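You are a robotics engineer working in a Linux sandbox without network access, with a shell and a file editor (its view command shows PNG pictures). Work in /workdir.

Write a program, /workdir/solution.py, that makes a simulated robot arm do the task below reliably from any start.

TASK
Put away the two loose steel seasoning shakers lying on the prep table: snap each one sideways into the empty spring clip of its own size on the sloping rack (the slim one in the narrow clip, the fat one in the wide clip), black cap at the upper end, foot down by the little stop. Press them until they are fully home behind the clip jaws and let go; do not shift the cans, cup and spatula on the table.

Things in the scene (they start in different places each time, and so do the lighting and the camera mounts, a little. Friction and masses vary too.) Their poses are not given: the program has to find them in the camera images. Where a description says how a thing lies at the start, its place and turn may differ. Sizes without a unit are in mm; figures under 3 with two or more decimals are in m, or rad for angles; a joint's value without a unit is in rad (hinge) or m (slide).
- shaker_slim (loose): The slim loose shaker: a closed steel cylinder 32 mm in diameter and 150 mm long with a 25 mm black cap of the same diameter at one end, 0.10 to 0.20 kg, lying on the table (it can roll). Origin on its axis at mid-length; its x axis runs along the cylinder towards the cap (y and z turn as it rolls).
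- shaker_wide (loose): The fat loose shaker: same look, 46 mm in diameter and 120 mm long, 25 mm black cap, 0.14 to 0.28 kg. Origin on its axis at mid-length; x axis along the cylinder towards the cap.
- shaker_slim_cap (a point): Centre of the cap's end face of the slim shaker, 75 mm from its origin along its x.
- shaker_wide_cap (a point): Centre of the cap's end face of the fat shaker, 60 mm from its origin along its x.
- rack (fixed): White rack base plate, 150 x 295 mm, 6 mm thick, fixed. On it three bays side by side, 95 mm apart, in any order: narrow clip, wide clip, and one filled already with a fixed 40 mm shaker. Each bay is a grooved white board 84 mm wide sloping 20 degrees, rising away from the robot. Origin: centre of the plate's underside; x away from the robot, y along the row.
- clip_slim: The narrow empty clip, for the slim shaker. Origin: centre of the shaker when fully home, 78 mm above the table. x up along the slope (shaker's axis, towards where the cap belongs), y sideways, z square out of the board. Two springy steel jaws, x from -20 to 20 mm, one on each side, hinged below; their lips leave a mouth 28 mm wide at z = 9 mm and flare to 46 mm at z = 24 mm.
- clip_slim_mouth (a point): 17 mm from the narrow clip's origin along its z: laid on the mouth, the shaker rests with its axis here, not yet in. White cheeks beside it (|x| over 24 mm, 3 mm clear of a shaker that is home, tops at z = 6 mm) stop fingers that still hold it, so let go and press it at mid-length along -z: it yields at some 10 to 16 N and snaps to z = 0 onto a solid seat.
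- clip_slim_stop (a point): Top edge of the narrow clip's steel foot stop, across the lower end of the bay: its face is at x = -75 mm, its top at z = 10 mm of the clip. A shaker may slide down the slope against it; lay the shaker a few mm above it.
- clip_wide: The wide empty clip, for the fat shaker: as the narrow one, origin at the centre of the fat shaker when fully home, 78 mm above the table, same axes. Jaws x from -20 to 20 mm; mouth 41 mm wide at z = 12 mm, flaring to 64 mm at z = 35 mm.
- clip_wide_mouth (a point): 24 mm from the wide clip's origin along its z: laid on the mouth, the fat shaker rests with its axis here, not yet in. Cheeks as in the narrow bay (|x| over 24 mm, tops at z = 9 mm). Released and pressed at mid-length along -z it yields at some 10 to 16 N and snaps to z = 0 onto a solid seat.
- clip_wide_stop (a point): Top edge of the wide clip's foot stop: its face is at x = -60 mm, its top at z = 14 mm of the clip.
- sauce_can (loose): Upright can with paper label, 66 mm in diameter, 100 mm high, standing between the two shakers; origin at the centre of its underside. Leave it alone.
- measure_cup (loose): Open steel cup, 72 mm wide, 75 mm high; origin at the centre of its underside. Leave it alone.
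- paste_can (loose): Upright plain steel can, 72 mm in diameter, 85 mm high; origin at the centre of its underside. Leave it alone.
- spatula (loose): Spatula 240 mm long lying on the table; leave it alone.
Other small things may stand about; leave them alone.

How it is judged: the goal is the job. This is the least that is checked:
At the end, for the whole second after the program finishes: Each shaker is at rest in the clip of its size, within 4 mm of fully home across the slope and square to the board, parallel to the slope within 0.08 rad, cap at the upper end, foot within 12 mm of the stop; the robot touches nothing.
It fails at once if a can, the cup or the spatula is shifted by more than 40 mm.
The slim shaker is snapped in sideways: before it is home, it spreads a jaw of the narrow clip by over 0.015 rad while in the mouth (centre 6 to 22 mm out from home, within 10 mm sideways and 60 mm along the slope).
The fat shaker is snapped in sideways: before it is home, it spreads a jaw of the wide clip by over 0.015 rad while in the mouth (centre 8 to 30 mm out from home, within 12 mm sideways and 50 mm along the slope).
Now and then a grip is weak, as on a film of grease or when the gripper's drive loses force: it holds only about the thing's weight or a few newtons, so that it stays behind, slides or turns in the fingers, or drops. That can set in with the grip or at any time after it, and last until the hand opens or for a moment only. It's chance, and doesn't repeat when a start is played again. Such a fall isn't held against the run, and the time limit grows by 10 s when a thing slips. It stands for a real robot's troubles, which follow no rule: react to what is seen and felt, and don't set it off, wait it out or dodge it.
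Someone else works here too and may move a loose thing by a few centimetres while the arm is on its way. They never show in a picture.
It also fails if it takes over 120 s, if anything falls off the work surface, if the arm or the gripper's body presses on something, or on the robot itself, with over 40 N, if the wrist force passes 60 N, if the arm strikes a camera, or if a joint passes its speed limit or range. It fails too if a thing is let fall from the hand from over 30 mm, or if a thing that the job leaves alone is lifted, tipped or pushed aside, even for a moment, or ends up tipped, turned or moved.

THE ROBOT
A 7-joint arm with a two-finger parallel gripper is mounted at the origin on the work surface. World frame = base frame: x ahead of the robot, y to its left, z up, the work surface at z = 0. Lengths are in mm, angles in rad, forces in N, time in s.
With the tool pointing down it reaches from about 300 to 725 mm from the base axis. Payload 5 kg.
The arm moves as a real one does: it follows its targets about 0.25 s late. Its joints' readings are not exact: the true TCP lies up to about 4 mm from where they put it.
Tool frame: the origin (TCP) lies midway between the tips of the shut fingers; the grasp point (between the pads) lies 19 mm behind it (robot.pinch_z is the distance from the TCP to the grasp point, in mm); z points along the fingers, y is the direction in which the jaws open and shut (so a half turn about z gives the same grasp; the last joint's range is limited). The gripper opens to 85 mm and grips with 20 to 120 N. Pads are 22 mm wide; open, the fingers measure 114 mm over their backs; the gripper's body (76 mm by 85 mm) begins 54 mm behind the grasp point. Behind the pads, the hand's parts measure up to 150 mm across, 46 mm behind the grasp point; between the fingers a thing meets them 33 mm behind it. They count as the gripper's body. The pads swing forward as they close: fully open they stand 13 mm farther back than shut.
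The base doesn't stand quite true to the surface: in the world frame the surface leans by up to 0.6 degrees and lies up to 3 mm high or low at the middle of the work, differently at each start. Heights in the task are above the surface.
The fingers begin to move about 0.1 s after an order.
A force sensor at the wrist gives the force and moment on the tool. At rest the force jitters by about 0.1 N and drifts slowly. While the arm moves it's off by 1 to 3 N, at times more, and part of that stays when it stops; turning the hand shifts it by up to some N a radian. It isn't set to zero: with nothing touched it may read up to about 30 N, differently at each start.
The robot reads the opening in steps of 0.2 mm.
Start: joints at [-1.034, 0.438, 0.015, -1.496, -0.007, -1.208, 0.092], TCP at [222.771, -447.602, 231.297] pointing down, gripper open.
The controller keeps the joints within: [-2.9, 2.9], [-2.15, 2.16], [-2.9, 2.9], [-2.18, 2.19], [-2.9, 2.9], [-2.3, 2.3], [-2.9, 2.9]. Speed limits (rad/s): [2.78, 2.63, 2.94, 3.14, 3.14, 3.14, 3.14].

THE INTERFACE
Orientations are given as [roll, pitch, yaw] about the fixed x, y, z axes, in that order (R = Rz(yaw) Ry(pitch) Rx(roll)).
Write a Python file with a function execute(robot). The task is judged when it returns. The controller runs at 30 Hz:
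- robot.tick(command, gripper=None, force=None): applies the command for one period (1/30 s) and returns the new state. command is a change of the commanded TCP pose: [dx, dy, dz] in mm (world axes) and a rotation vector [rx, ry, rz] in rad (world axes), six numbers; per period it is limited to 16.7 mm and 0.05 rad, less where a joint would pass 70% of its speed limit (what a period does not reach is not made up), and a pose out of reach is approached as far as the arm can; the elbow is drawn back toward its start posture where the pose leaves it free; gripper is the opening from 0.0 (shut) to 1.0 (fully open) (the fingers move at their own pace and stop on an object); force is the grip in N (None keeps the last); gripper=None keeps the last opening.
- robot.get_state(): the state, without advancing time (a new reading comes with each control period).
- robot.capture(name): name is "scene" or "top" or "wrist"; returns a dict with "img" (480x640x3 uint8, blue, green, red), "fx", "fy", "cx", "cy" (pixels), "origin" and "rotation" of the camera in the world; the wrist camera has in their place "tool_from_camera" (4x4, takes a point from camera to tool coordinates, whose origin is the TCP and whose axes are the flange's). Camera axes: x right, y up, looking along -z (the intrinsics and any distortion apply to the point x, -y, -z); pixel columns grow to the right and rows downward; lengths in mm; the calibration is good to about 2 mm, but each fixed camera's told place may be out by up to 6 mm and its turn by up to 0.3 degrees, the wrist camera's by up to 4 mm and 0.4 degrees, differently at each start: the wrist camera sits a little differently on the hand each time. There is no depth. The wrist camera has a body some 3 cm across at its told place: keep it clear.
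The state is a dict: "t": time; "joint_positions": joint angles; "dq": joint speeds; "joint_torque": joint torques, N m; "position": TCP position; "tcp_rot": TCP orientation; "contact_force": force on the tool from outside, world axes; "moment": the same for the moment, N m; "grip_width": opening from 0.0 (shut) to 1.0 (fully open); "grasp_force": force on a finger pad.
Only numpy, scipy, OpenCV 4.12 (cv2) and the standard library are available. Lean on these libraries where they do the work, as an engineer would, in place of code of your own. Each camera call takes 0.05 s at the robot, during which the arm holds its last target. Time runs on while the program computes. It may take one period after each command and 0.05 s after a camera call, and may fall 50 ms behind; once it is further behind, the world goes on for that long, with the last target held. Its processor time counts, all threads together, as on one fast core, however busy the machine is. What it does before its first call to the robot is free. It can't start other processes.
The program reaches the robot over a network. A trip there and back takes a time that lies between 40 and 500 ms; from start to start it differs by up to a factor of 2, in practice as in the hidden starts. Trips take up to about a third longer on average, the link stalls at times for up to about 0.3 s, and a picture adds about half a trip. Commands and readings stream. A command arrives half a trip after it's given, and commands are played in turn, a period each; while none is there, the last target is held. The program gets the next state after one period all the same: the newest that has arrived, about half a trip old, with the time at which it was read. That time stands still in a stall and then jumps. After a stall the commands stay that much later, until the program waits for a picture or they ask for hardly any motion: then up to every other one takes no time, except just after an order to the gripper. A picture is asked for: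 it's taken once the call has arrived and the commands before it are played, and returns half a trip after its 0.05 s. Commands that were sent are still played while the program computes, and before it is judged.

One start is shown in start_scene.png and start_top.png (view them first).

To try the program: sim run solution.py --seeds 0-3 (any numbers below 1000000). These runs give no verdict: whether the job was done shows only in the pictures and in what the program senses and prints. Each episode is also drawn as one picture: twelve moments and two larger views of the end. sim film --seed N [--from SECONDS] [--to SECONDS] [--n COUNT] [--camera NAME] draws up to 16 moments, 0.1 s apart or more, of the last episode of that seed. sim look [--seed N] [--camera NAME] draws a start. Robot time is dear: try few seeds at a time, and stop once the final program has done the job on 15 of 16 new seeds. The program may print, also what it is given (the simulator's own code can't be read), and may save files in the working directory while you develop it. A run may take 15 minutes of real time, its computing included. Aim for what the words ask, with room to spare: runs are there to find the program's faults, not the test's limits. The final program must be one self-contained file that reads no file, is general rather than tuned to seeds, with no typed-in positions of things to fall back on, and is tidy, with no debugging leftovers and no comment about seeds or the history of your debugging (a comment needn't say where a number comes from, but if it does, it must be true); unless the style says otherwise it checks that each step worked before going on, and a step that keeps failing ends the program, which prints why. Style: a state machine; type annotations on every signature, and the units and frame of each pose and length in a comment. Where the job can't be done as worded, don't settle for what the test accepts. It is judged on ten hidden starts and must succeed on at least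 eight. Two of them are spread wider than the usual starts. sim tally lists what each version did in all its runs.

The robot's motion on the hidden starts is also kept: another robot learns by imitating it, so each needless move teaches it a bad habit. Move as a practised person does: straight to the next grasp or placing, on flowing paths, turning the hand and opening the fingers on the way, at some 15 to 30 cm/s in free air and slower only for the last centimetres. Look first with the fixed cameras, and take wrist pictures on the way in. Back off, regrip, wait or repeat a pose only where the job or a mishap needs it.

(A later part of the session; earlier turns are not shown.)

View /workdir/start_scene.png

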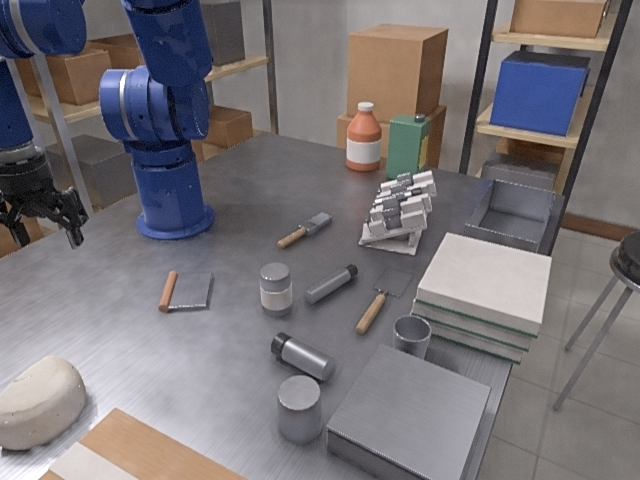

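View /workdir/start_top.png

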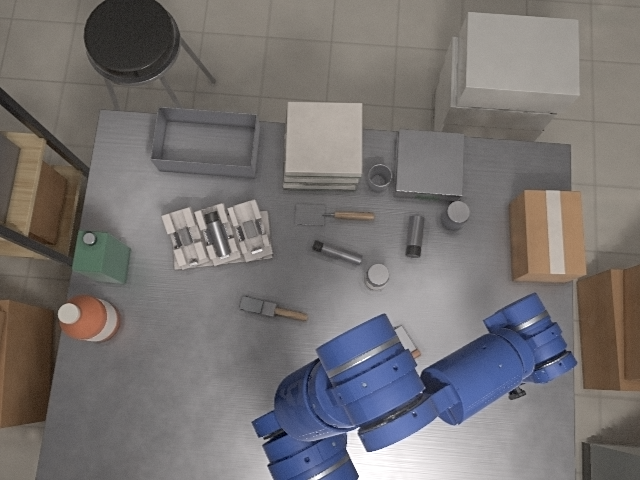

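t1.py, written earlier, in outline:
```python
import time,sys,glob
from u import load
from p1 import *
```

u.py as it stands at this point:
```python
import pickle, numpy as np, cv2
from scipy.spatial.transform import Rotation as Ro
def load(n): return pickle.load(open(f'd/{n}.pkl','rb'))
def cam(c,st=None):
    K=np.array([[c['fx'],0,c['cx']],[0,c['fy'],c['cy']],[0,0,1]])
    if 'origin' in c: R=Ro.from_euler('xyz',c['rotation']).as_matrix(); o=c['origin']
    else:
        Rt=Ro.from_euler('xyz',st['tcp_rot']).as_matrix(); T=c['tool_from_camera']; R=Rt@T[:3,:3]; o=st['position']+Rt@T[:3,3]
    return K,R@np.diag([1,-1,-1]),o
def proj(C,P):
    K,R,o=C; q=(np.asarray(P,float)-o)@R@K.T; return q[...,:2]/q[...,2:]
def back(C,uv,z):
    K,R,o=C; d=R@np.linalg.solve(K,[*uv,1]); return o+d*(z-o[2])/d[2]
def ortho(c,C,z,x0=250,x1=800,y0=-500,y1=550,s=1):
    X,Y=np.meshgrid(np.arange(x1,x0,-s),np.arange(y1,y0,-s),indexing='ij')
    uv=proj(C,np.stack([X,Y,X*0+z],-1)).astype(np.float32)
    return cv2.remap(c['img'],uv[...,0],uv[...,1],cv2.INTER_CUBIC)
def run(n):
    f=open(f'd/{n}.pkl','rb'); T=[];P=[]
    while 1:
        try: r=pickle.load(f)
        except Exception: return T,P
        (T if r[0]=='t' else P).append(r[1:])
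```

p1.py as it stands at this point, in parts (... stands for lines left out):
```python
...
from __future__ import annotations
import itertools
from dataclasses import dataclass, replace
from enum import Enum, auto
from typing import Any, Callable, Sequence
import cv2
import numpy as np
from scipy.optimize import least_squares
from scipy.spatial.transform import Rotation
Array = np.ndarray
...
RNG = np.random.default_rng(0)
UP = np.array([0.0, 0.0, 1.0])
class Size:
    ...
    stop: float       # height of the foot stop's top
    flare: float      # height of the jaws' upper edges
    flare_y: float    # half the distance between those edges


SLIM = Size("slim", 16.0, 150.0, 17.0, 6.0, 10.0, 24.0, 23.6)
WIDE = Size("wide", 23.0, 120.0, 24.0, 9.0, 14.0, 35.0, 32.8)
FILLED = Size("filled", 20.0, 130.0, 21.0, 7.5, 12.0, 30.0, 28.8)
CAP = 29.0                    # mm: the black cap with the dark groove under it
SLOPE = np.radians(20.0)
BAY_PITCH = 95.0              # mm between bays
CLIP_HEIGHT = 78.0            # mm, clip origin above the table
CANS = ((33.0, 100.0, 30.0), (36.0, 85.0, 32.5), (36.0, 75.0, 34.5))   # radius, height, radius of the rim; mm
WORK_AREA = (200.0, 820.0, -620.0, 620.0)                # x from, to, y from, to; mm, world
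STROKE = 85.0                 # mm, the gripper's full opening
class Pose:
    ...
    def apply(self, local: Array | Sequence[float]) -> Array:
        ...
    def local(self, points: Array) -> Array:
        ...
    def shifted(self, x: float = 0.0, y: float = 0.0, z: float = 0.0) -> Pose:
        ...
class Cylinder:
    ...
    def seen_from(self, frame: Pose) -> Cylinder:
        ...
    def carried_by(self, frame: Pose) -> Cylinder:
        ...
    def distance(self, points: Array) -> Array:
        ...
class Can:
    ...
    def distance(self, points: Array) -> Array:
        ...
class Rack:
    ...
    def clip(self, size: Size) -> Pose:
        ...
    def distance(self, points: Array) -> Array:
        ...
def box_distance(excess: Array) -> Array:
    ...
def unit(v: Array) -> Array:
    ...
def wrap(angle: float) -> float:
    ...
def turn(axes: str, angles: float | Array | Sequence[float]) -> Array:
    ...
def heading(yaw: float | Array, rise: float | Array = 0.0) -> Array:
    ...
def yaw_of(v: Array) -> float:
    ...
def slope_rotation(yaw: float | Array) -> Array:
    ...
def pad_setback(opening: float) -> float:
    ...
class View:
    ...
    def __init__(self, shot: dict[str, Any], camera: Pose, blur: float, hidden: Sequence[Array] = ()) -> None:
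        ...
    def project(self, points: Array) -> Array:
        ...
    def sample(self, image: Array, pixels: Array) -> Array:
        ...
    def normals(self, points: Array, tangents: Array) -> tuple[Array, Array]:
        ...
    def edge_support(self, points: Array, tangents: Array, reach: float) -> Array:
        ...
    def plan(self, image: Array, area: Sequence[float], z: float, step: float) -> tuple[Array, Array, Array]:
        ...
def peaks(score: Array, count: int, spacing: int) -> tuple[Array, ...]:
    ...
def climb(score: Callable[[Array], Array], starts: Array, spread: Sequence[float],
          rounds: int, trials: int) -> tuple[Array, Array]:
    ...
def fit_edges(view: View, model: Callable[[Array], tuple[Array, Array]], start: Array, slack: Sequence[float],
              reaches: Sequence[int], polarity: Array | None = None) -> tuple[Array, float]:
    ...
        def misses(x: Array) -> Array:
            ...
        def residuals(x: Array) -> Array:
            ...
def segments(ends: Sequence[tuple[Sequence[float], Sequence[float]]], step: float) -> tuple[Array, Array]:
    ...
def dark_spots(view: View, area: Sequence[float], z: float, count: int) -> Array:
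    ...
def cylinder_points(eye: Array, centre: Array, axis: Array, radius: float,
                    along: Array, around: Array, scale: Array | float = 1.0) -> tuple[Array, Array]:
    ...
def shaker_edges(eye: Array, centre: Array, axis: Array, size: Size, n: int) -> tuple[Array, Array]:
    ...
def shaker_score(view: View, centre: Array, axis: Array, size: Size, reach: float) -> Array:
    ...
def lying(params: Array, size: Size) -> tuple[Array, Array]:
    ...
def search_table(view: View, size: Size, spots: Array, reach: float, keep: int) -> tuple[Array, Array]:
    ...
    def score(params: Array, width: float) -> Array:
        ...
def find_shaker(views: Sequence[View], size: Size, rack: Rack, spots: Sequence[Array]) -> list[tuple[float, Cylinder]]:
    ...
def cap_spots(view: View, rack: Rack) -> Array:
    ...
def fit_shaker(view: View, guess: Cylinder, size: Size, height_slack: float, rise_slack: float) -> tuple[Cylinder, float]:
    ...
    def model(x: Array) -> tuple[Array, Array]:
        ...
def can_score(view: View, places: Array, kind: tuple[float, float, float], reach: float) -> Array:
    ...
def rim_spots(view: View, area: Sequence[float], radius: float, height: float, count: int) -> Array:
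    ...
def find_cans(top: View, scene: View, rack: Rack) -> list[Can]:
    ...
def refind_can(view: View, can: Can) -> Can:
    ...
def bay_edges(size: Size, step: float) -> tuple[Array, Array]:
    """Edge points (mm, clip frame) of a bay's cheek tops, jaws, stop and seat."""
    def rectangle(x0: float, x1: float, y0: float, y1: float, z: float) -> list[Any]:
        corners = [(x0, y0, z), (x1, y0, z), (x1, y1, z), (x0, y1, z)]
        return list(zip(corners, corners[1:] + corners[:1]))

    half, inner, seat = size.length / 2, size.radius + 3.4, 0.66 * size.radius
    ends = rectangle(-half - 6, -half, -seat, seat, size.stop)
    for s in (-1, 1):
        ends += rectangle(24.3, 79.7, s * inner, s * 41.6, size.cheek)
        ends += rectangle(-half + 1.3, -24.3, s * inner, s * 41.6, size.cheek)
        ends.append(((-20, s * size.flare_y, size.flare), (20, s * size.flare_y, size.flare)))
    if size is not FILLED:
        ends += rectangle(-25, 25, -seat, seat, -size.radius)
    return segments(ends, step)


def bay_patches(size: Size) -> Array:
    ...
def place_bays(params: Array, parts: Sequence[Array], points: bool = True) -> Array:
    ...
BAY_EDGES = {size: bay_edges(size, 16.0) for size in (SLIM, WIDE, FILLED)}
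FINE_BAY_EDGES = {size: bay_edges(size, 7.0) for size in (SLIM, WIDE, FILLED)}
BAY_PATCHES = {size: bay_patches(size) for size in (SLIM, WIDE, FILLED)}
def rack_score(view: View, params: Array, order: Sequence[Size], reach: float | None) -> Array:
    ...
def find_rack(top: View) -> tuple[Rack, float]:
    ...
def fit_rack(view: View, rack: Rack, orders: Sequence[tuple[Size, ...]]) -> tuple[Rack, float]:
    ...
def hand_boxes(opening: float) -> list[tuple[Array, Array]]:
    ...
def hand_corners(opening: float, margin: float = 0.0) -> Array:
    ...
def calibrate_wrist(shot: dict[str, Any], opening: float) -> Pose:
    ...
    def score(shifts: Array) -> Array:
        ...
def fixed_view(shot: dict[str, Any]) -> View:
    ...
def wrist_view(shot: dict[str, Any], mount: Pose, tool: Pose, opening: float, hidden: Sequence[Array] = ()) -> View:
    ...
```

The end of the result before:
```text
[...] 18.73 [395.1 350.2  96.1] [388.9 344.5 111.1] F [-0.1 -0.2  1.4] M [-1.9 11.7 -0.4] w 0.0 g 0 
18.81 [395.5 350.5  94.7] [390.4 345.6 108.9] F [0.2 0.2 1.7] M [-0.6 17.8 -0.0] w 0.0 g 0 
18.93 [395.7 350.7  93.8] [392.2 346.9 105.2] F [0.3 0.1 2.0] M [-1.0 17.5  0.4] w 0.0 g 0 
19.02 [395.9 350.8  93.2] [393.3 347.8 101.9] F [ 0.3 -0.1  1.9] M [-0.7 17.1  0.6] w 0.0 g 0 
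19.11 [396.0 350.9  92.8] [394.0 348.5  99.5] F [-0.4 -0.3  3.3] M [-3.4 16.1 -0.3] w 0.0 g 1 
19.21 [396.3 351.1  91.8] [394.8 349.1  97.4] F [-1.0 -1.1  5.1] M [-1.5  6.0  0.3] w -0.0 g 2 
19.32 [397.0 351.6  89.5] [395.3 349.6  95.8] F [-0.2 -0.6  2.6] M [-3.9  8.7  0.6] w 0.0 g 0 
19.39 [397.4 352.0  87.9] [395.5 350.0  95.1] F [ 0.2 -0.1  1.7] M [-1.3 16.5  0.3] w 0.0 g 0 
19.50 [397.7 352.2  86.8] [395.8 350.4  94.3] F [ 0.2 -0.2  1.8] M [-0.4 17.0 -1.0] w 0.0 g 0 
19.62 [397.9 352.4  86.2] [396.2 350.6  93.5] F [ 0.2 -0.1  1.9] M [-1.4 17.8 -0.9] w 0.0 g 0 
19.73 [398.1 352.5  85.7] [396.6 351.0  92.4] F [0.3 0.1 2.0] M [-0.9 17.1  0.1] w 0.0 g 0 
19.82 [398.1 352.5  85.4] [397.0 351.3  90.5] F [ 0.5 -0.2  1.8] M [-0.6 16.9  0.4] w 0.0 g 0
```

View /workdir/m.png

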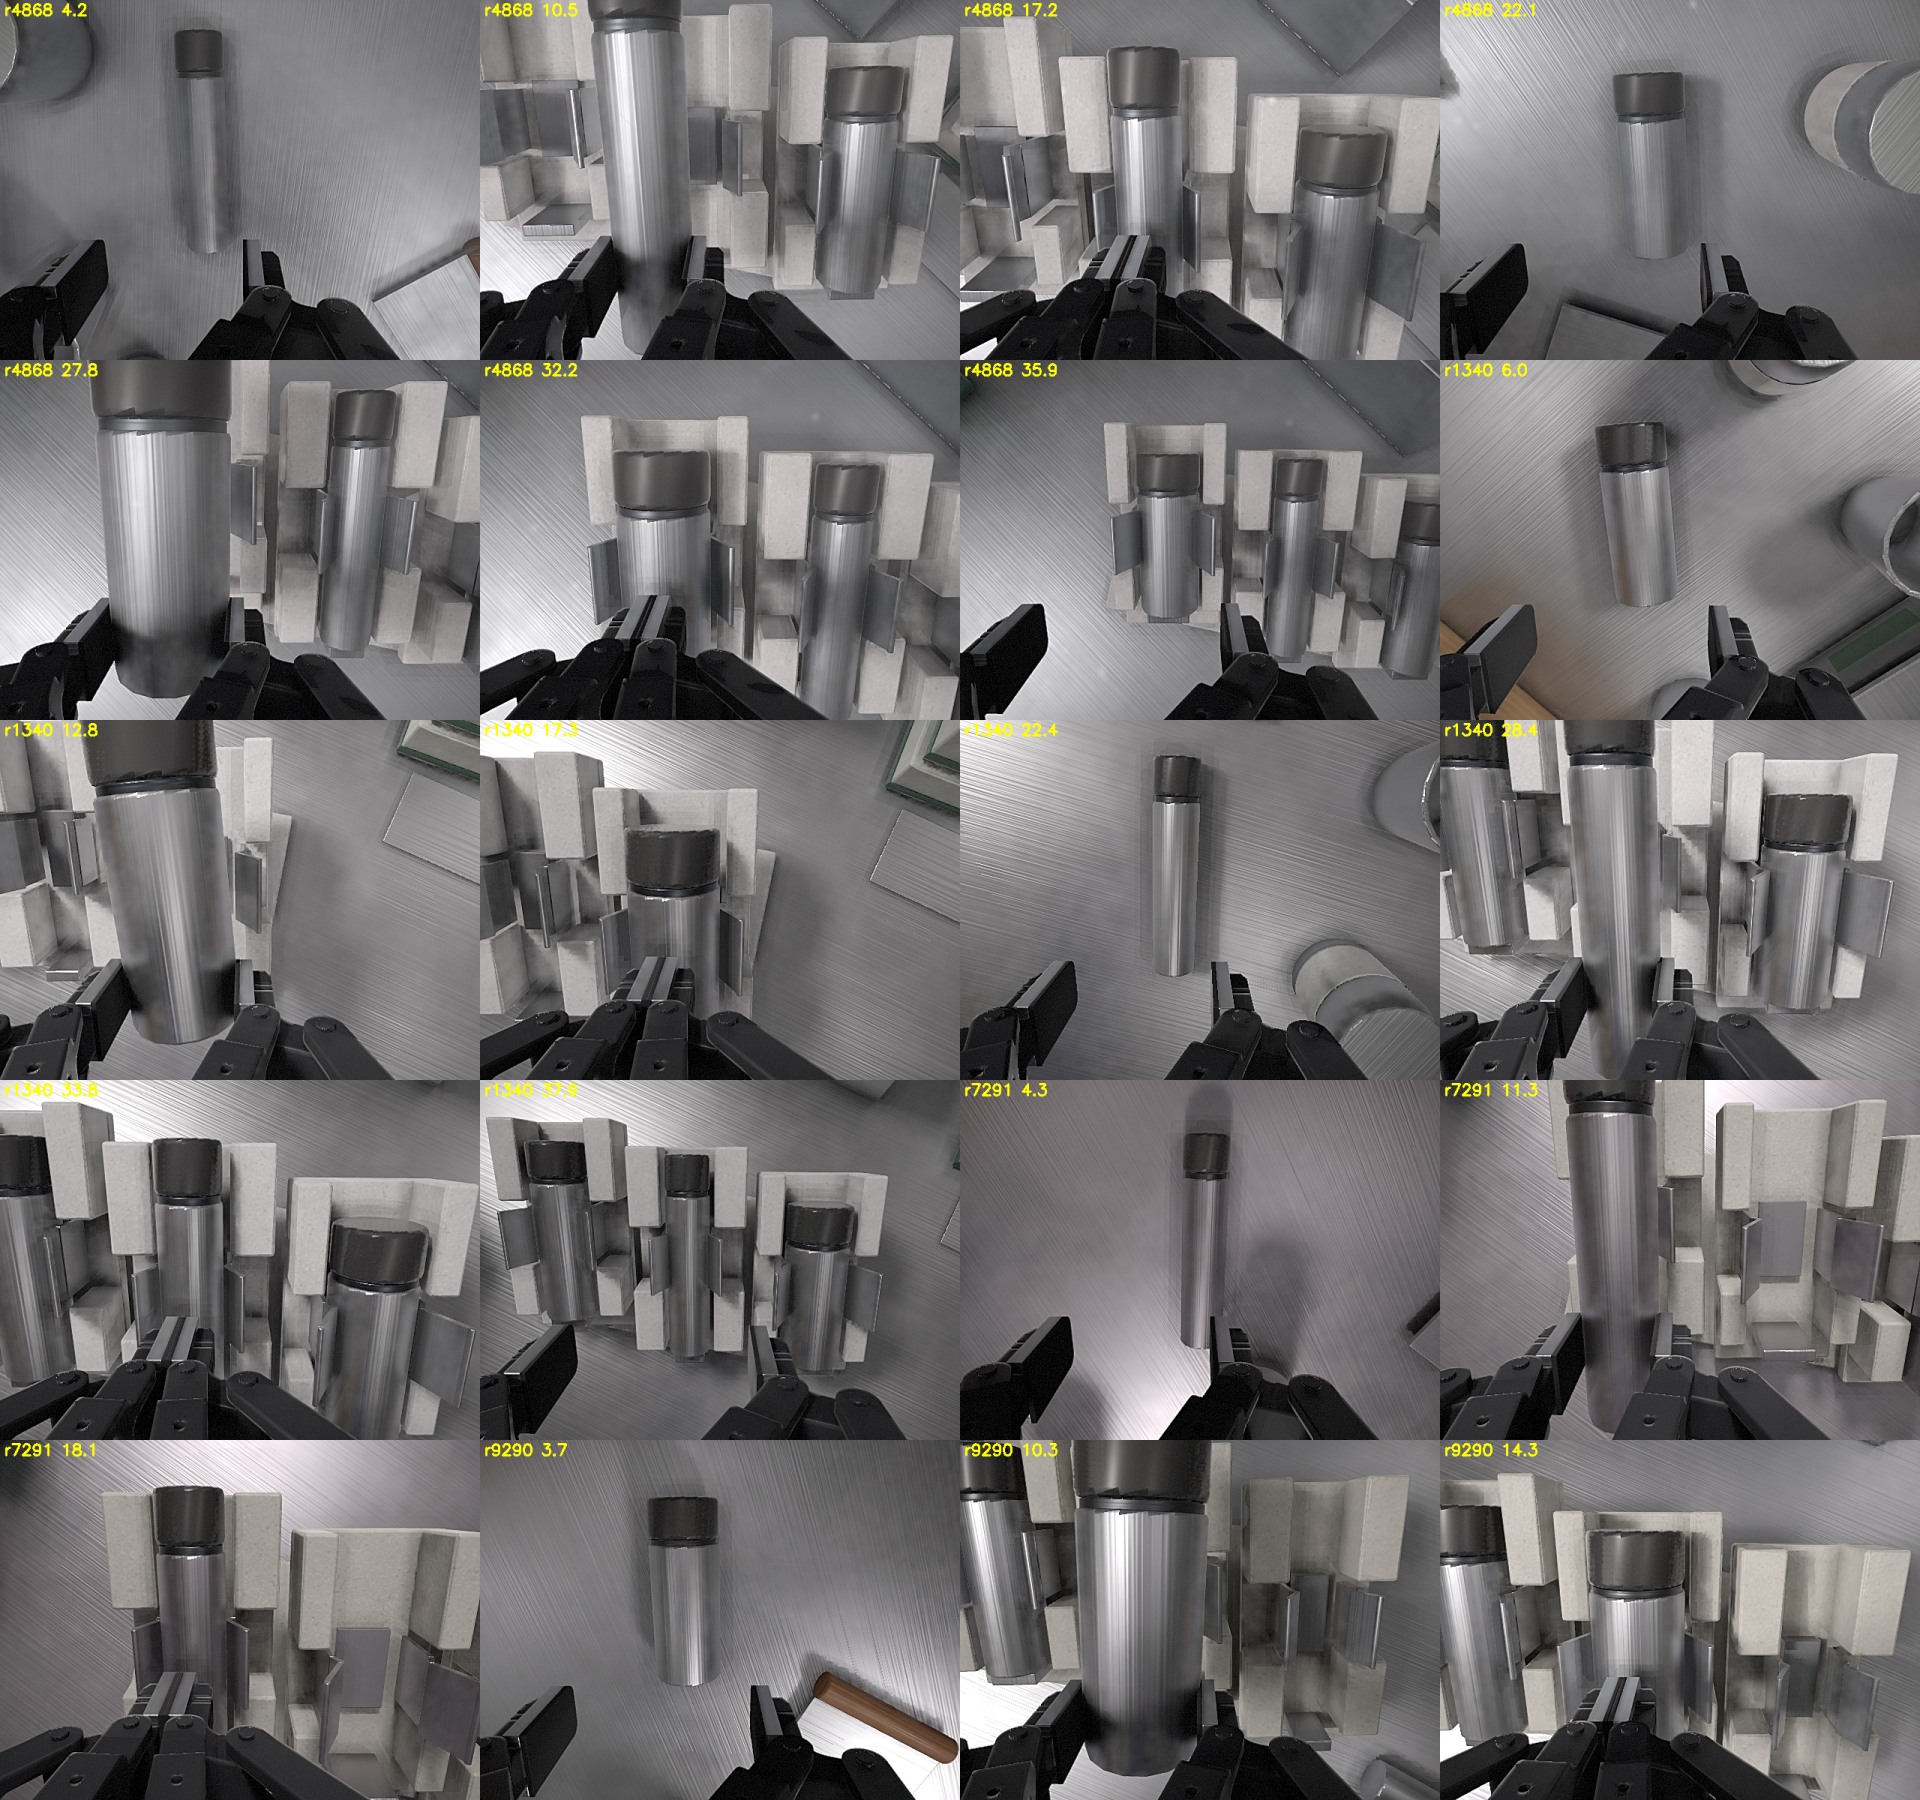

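```bash
cd /workdir; cat > t3.py <<'E'
from t1 import *
from u import run
import p1,io,contextlib
exec(open('p2.py').read())
def quiet(f,*a):
    with contextlib.redirect_stdout(io.StringIO()): return f(*a)
def pose(s): return Pose(s['position'],turn('xyz',s['tcp_rot']))
def extra(view,rack):
    pts,tan=zip(*[FINE_BAY_EDGES[z] for z in rack.order]); x=np.r_[rack.centre,rack.row_yaw,rack.bay_yaw]
    px,n=view.normals(place_bays(x[None],pts)[0],place_bays(x[None],tan,False)[0])
    o=np.arange(-3,3.1,.25); sl=np.abs((view.sample(view.gradient,px[:,None]+o[:,None]*n[:,None])*n[:,None]).sum(-1)); k=sl.argmax(1); ok=(sl.max(1)>.03)&(k>0)&(k<24)
    return px,n,o[k],ok
if __name__=='__main__':
  A=[]
  for name in ('r9290','r4868','r1340','r7291'):
    T,P=run(name); m=calibrate_wrist(P[2][1],85); rack,_=quiet(find_rack,fixed_view(P[0][1]))
    for k,c,s in P[3:]:
        if s['position'][1]<100: continue
        w=s['grip_width']*85; hid=[]
        if 25<w<50: z=SLIM if w<38 else WIDE; hid=[pose(s).apply(surface_points(Cylinder(np.array([38,0,-6.]),np.array([1.,0,0]),z.radius+1,z.length)))]
        v=wrist_view(c,m,pose(s),w,hid)
        rack,sh=quiet(fit_rack,v,rack,[rack.order]); print(name,s['t'],round(w),rack.centre,round(rack.row_yaw,3),round(rack.bay_yaw,3),round(sh,2),'cam dist',(rack.clip(SLIM).local(v.origin))[2].round())
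        im=c['img'].copy(); px,n,o,ok=extra(v,rack)
        for a,b,d in zip(px[ok],n[ok],o[ok]): cv2.line(im,tuple(a.round().astype(int)),tuple((a+b*d*8).round().astype(int)),(0,0,255)); cv2.circle(im,tuple(a.round().astype(int)),1,(0,255,0),-1)
        A.append(im)
  cv2.imwrite('m.png',np.vstack([np.hstack(A[i:i+3]) for i in range(0,9,3)]))
E
OMP_NUM_THREADS=1 python3 t3.py
```

View /workdir/m.png

```text
wrist [ 0.8 -2.1  3.8] 0.9324324324324325
r9290 10.2583 44 [532.24 327.4   76.65] 0.206 0.429 0.78 cam dist 213.0
r9290 14.275 0 [530.49 326.82  79.97] 0.227 0.423 0.8 cam dist 190.0
wrist [0.2 1.7 2.8] 0.918918918918919
r4868 10.525 30 [592.78 250.24  76.56] 0.566 0.799 0.77 cam dist 217.0
r4868 17.2 0 [591.59 246.78  74.81] 0.595 0.797 0.86 cam dist 185.0
r4868 27.825 44 [591.44 247.97  75.29] 0.6 0.803 0.81 cam dist 213.0
r4868 32.1667 0 [592.51 249.52  74.82] 0.592 0.8 0.8 cam dist 194.0
r4868 35.9333 70 [592.77 246.97  76.87] 0.596 0.801 0.86 cam dist 263.0
wrist [ 1.1 -1.3  1.6] 0.8783783783783784
r1340 12.7917 44 [532.29 317.92  75.76] 0.243 0.454 0.9 cam dist 227.0
r1340 17.3333 0 [532.91 317.68  75.53] 0.233 0.449 0.81 cam dist 209.0
r1340 28.3583 30 [533.49 318.68  77.59] 0.253 0.455 0.83 cam dist 216.0
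r1340 33.8083 0 [533.73 319.58  76.69] 0.25 0.438 0.76 cam dist 189.0
r1340 37.9 70 [534.41 317.24  78.34] 0.248 0.447 0.87 cam dist 266.0
wrist [-1.7 -1.   4.1] 0.918918918918919
r7291 11.3 29 [443.9  269.71  73.93] 0.442 0.651 0.85 cam dist 219.0
r7291 18.0667 0 [444.24 267.5   72.11] 0.431 0.66 0.79 cam dist 186.0
```

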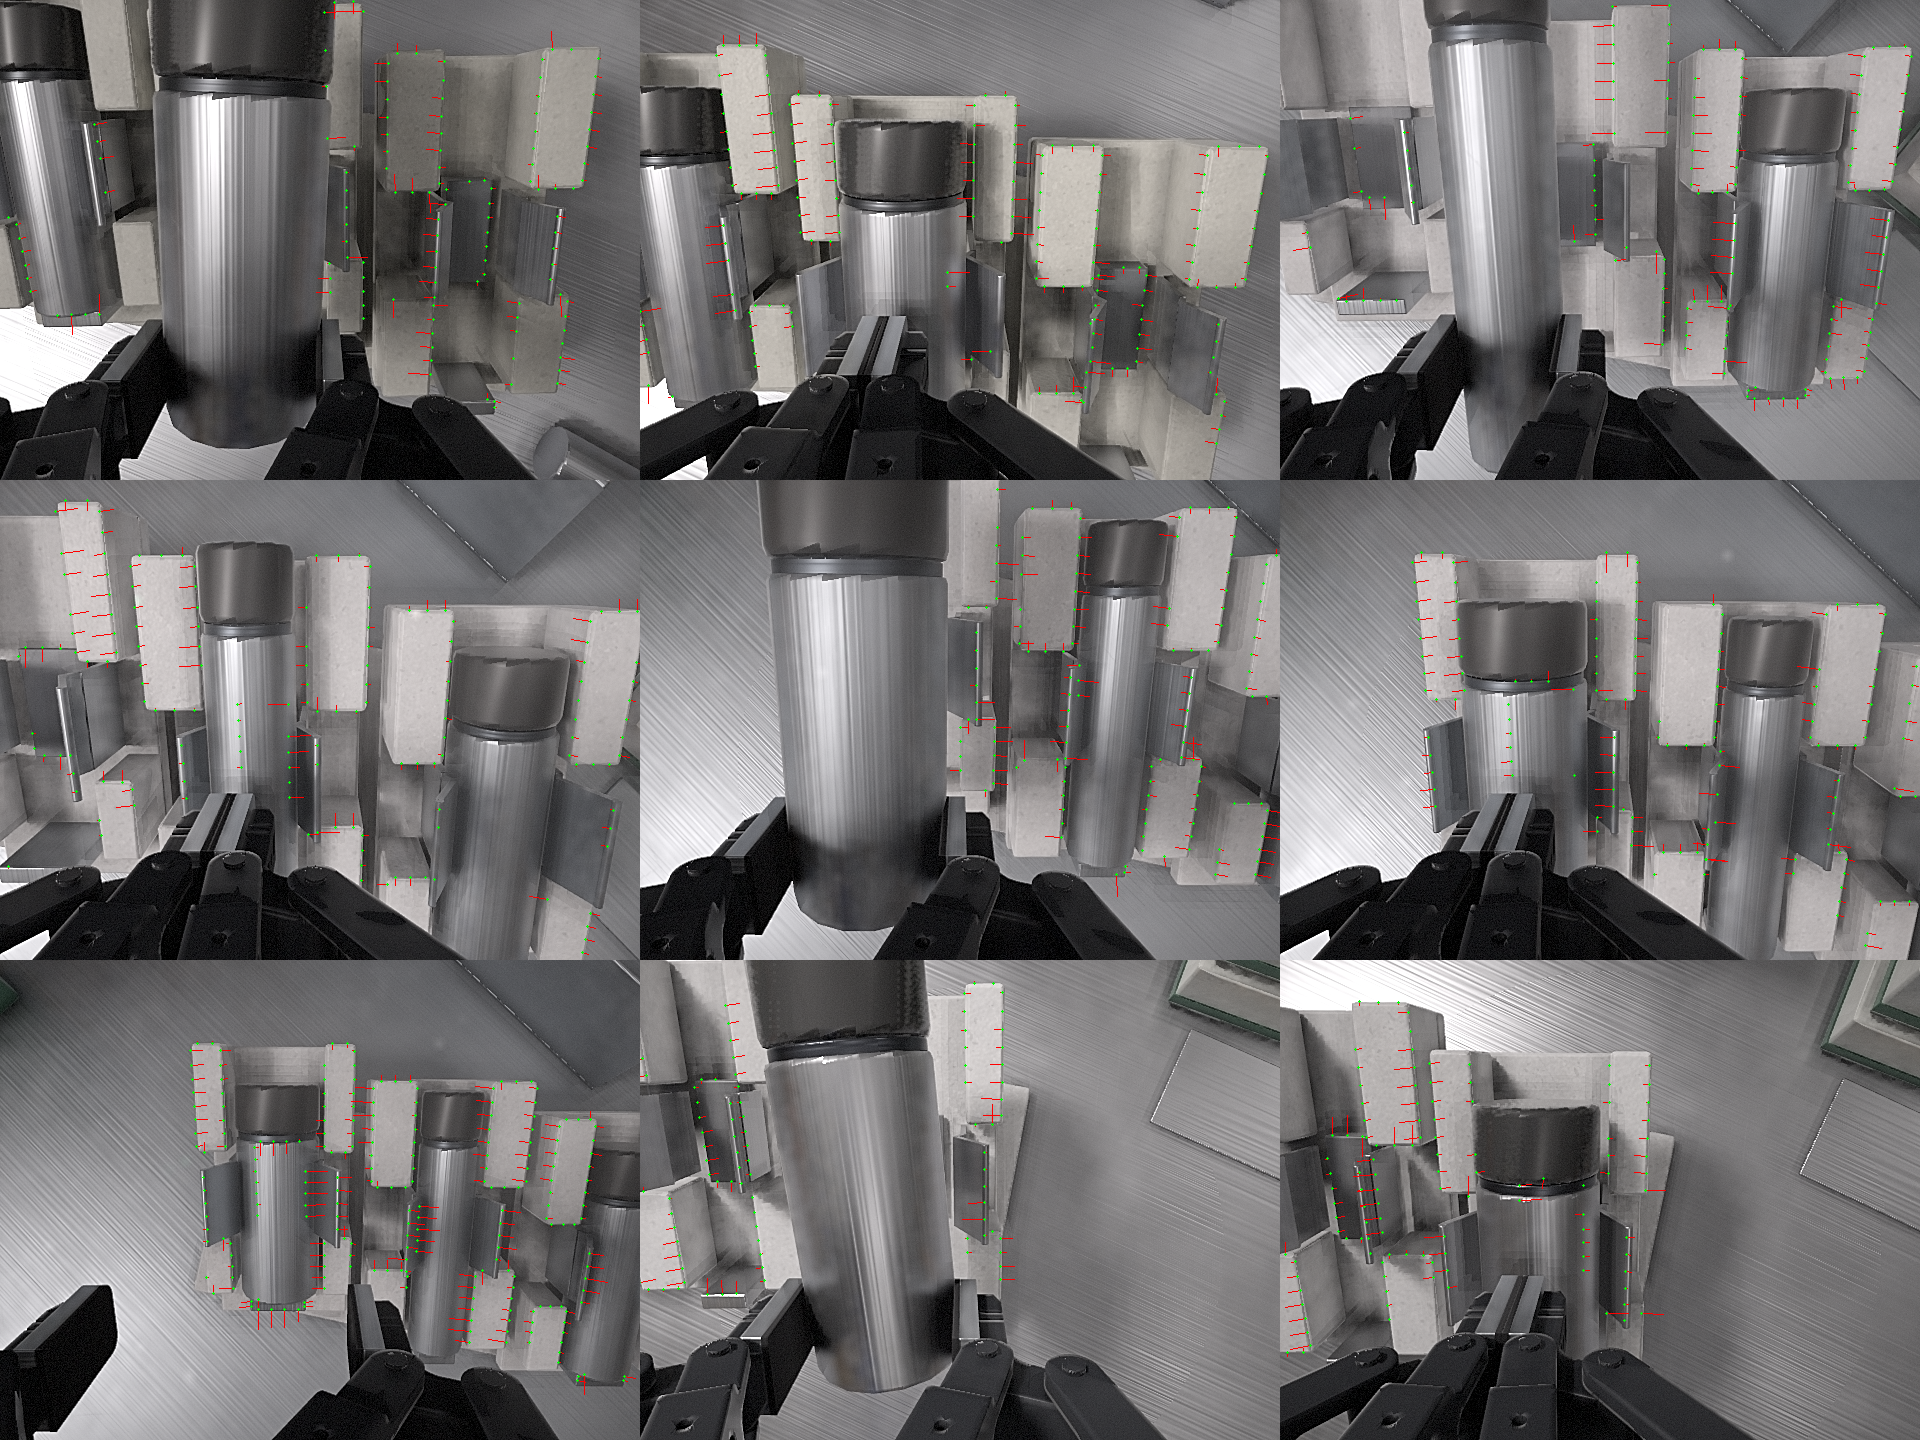

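```bash
cd /workdir; cat > ba.py <<'E'
from t3 import *
np.set_printoptions(precision=3,suppress=True,linewidth=200)
p,l=load('survey0'); m=calibrate_wrist(load('cap0')['wrist'],85)
order=(SLIM,WIDE,FILLED); rack0=Rack(np.array([531,324,80.]),.22,.42,order)
views=[(c,s,wrist_view(c,m,pose(s),85*s['grip_width'])) for c,s in p[5:16]]
racks=[quiet(fit_rack,v,rack0,[order])[0] for _,_,v in views]
names=['xin','xup','ylo','yin','yout','xlo','zs','zw','zf','f','k1','cx','cy','skew']
g0=np.array([24.3,79.7,0,3.4,41.6,1.3,6,9,7.5,1,0,0,0,.2])
def model(g):
    P=[];T=[]
    for i,z in enumerate(order):
        e=[]
        for s in(-1,1):
            for x0,x1 in((g[0],g[1]),(-z.length/2+g[5],-g[0])):
                c=[(x0,s*(z.radius+g[3]),g[6+i]),(x1,s*(z.radius+g[3]),g[6+i]),(x1,s*g[4],g[6+i]),(x0,s*g[4],g[6+i])]
                e+=list(zip(c,c[1:]+c[:1]))
        a=np.array(e); t=np.linspace(.15,.85,6)[:,None,None]
        pts=(a[:,0]+(a[:,1]-a[:,0])*t).reshape(-1,3); tan=np.tile(unit(a[:,1]-a[:,0]),(6,1))
        R=slope_rotation(np.float64(0)); P.append(pts@R.T+heading(np.float64(np.pi/2-g[13]))*95*(i-1)); T.append(tan@R.T)
    return np.vstack(P),np.vstack(T)
def pr(c,x,g,P):
    q=(P@Rotation.from_rotvec(x[3:]).as_matrix().T+x[:3]); u=q[:,:2]/q[:,2:]; u=u*(1+g[10]*(u**2).sum(1,keepdims=True))
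    return u*c['fx']*g[9]+[c['cx']+g[11],c['cy']+g[12]]
X=[]
for (c,s,v),r in zip(views,racks):
    Rc=pose(s).rot@m.rot@np.diag([1,-1,-1]); X.append(np.r_[Rc.T@(r.centre-v.origin),Rotation.from_matrix(Rc.T@turn('z',r.bay_yaw)).as_rotvec()])
x=np.r_[g0,np.ravel(X)]; n=len(g0)
for it,reach in enumerate((4,3,3,2,2)):
    P,T=model(x[:n]); obs=[]
    for j,(c,s,v) in enumerate(views):
        xx=x[n+6*j:n+6*j+6]; px=pr(c,xx,x[:n],P); nn=unit(pr(c,xx,x[:n],P+T)-px)[:,::-1]*[-1,1]
        o=np.arange(-reach,reach+.1,.125); sl=np.abs((v.sample(v.gradient,px[:,None]+o[:,None]*nn[:,None])*nn[:,None]).sum(-1)); k=sl.argmax(1); ok=(sl.max(1)>.035)&(k>0)&(k<len(o)-1)
        obs.append((ok,px+o[k,None]*nn,nn))
    def res(x):
        P,_=model(x[:n]); return np.concatenate([((pr(views[j][0],x[n+6*j:n+6*j+6],x[:n],P)-t)*nn).sum(1)[ok] for j,(ok,t,nn) in enumerate(obs)]+[[x[2],(x[6]-6)*10]])
    f=least_squares(res,x,loss='cauchy',f_scale=.5,x_scale='jac',max_nfev=25); x=f.x
    print(dict(zip(names,x[:n].round(3).tolist())),np.median(np.abs(f.fun)),len(f.fun))
# hand-eye
def he(y):
    out=[]
    for j,(c,s,v) in enumerate(views):
        xx=x[n+6*j:n+6*j+6]; T=c['tool_from_camera']; Rm=Rotation.from_rotvec(y[3:6]).as_matrix()@T[:3,:3]@np.diag([1,-1,-1])
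        ps=pose(s); w=ps.apply(Rm@xx[:3]+T[:3,3]+y[:3]); Rw=ps.rot@Rm@Rotation.from_rotvec(xx[3:]).as_matrix()
        out.append(np.r_[w-y[6:9],200*(Rotation.from_matrix(Rw)*Rotation.from_rotvec(y[9:]).inv()).as_rotvec()])
    return np.array(out)
f=least_squares(lambda y:he(y).ravel(),np.r_[np.zeros(6),531,324,80,0,0,.42]); print(f.x); print(he(f.x).round(1))
E
OMP_NUM_THREADS=1 python3 ba.py
```

```text
wrist [ 0.8 -2.1  3.8] 0.9324324324324325
{'xin': 24.132, 'xup': 79.795, 'ylo': 0.0, 'yin': 3.355, 'yout': 41.651, 'xlo': 0.306, 'zs': 6.0, 'zw': 9.218, 'zf': 9.248, 'f': 1.0, 'k1': -0.003, 'cx': -2.633, 'cy': -0.174, 'skew': 0.2} 0.3875793303356894 2317
{'xin': 24.131, 'xup': 79.805, 'ylo': -0.0, 'yin': 3.356, 'yout': 41.653, 'xlo': 0.328, 'zs': 6.0, 'zw': 9.25, 'zf': 9.331, 'f': 1.003, 'k1': -0.004, 'cx': -2.286, 'cy': 0.179, 'skew': 0.2} 0.37552106103835603 2277
{'xin': 24.134, 'xup': 79.804, 'ylo': -0.0, 'yin': 3.356, 'yout': 41.653, 'xlo': 0.315, 'zs': 6.0, 'zw': 9.243, 'zf': 9.326, 'f': 1.003, 'k1': -0.004, 'cx': -2.427, 'cy': 0.09, 'skew': 0.2} 0.3776333987371429 2280
{'xin': 24.123, 'xup': 79.801, 'ylo': 0.0, 'yin': 3.363, 'yout': 41.642, 'xlo': 0.316, 'zs': 6.0, 'zw': 9.227, 'zf': 9.302, 'f': 1.002, 'k1': -0.004, 'cx': -2.371, 'cy': -0.237, 'skew': 0.2} 0.3648509905903855 2214
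{'xin': 24.132, 'xup': 79.808, 'ylo': 0.0, 'yin': 3.373, 'yout': 41.643, 'xlo': 0.317, 'zs': 6.0, 'zw': 9.211, 'zf': 9.27, 'f': 1.002, 'k1': -0.004, 'cx': -2.479, 'cy': -0.16, 'skew': 0.2} 0.36905097081169835 2214
[  2.643  -2.524   2.298  -0.003   0.003   0.012 533.011 323.541  80.567  -0.003  -0.005   0.406]
[[ 2.4 -2.9 -0.8 -0.5  0.2 -1.2]
 [ 1.9  0.7  2.   0.3 -2.6  0.1]
 [-1.  -1.  -2.   1.7 -0.7  0.1]
 [-0.4  2.2 -0.3  0.3 -1.4  1. ]
 [ 1.   1.4  0.7  0.5  0.9  0.7]
 [-1.1  1.5  1.8 -0.2  0.8  0.9]
 [-1.3 -2.3  0.4 -0.9  1.8 -1. ]
 [-1.5 -0.6 -2.7  0.6  1.1 -0.3]
 [ 0.2  2.5  0.5 -0.7  0.4  0.4]
 [-1.5 -0.1 -1.1  0.   0.7 -0. ]
 [ 1.3 -1.6  1.4 -1.2 -1.4 -0.8]]
```

```bash
cd /workdir; sed -i 's/FILLED = Size("filled", 20.0, 130.0, 21.0, 7.5,/FILLED = Size("filled", 20.0, 130.0, 21.0, 9.0,/; s/rectangle(24.3, 79.7, s \* inner, s \* 41.6/rectangle(24.1, 79.8, s * inner, s * 41.6/; s/rectangle(-half + 1.3, -24.3,/rectangle(-half + 0.3, -24.1,/' p1.py; cat > t4.py <<'E'
from t3 import *
A=[]
for name,idx,zs in (('r4868',-1,(WIDE,SLIM)),('r1340',-1,(WIDE,SLIM)),('r4868',-2,(SLIM,))):
    T,P=run(name); m=calibrate_wrist(P[2][1],85); rack,_=quiet(find_rack,fixed_view(P[0][1]))
    k,c,s=P[idx]; v=wrist_view(c,m,pose(s),s['grip_width']*85); rack,sh=fit_rack(v,rack,[rack.order]); print(rack.centre,rack.bay_yaw-rack.row_yaw,sh)
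    for z in zs:
        cl=rack.clip(z); al=np.arange(-85,85,.2); y=np.arange(-30,30,.2)
        # columns: outline plane (through the axis, facing the eye)
        e=cl.local(v.origin); f=unit(e*[0,1,1]); sd=np.cross([1,0,0],f); d=np.linalg.norm(e[1:]); r=z.radius
        ang=np.arcsin(np.clip(y/d,-1,1)); b=y; 
        dirs=-np.cos(ang)[:,None]*f+np.sin(ang)[:,None]*sd; t=d*np.cos(ang)-np.sqrt(np.maximum(r*r-y*y,0))
        pts=(e*[0,1,1]+dirs*t[:,None])[None]+al[::-1,None,None]*[1,0,0]
        im=v.sample(c['img'],v.project(cl.apply(pts)))
        for yy in(-r,r): im[::6,int((yy+30)*5)]=(0,0,255)
        for xx in(-z.length/2,z.length/2,z.length/2-25,z.length/2-29): im[int((85-xx)*5),::6]=(0,255,0)
        A.append(im)
cv2.imwrite('m.png',cv2.resize(np.hstack(A),None,fx=1.3,fy=1.3))
E
OMP_NUM_THREADS=1 python3 t4.py
```

View /workdir/m.png

```text
wrist [0.2 1.7 2.8] 0.918918918918919
[np.float64(0.6)]
[592.92 247.33  75.69] 0.2014787308193 0.821969696969697
wrist [ 1.1 -1.3  1.6] 0.8783783783783784
[np.float64(0.63)]
[534.7  317.46  76.98] 0.20056432561343498 0.8664495114006515
wrist [0.2 1.7 2.8] 0.918918918918919
[np.float64(0.49)]
[592.52 249.74  74.61] 0.20189940635550063 0.8115183246073299
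```

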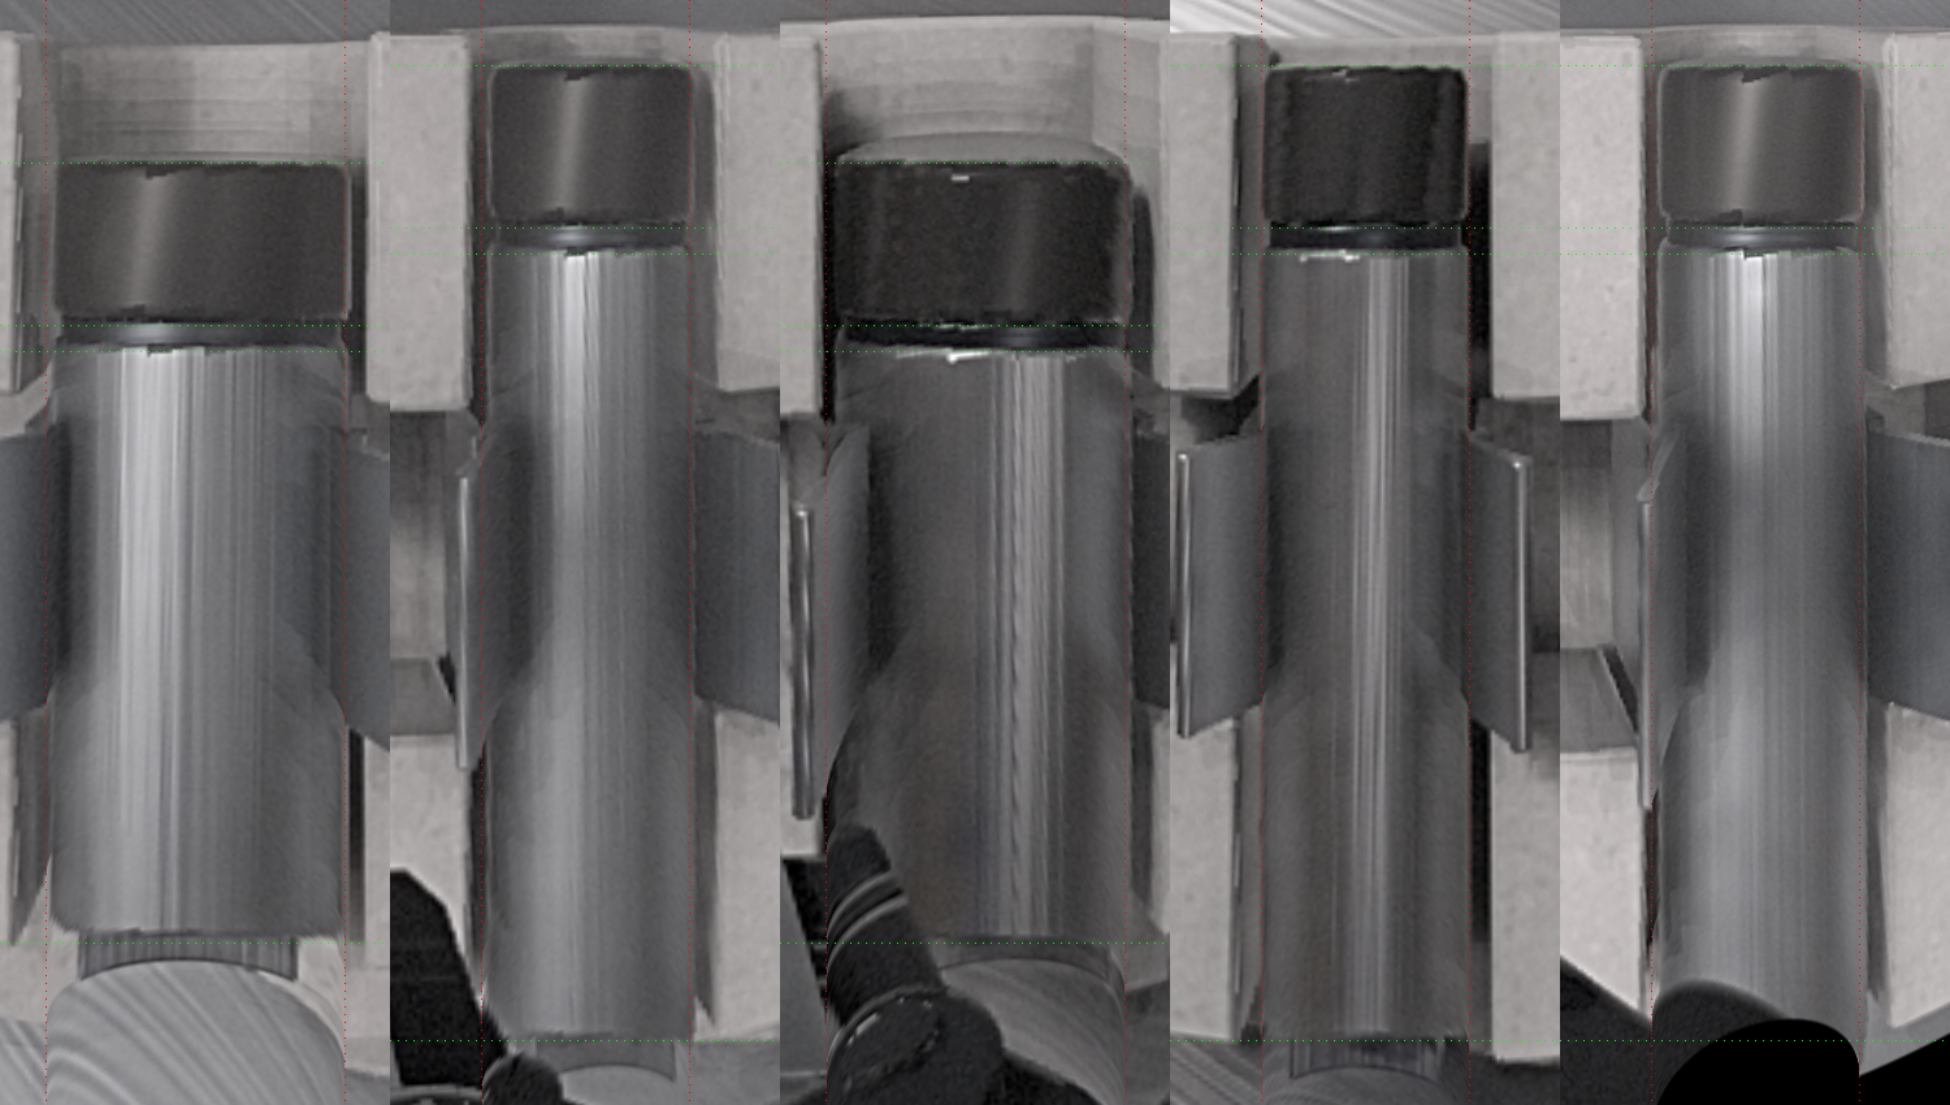

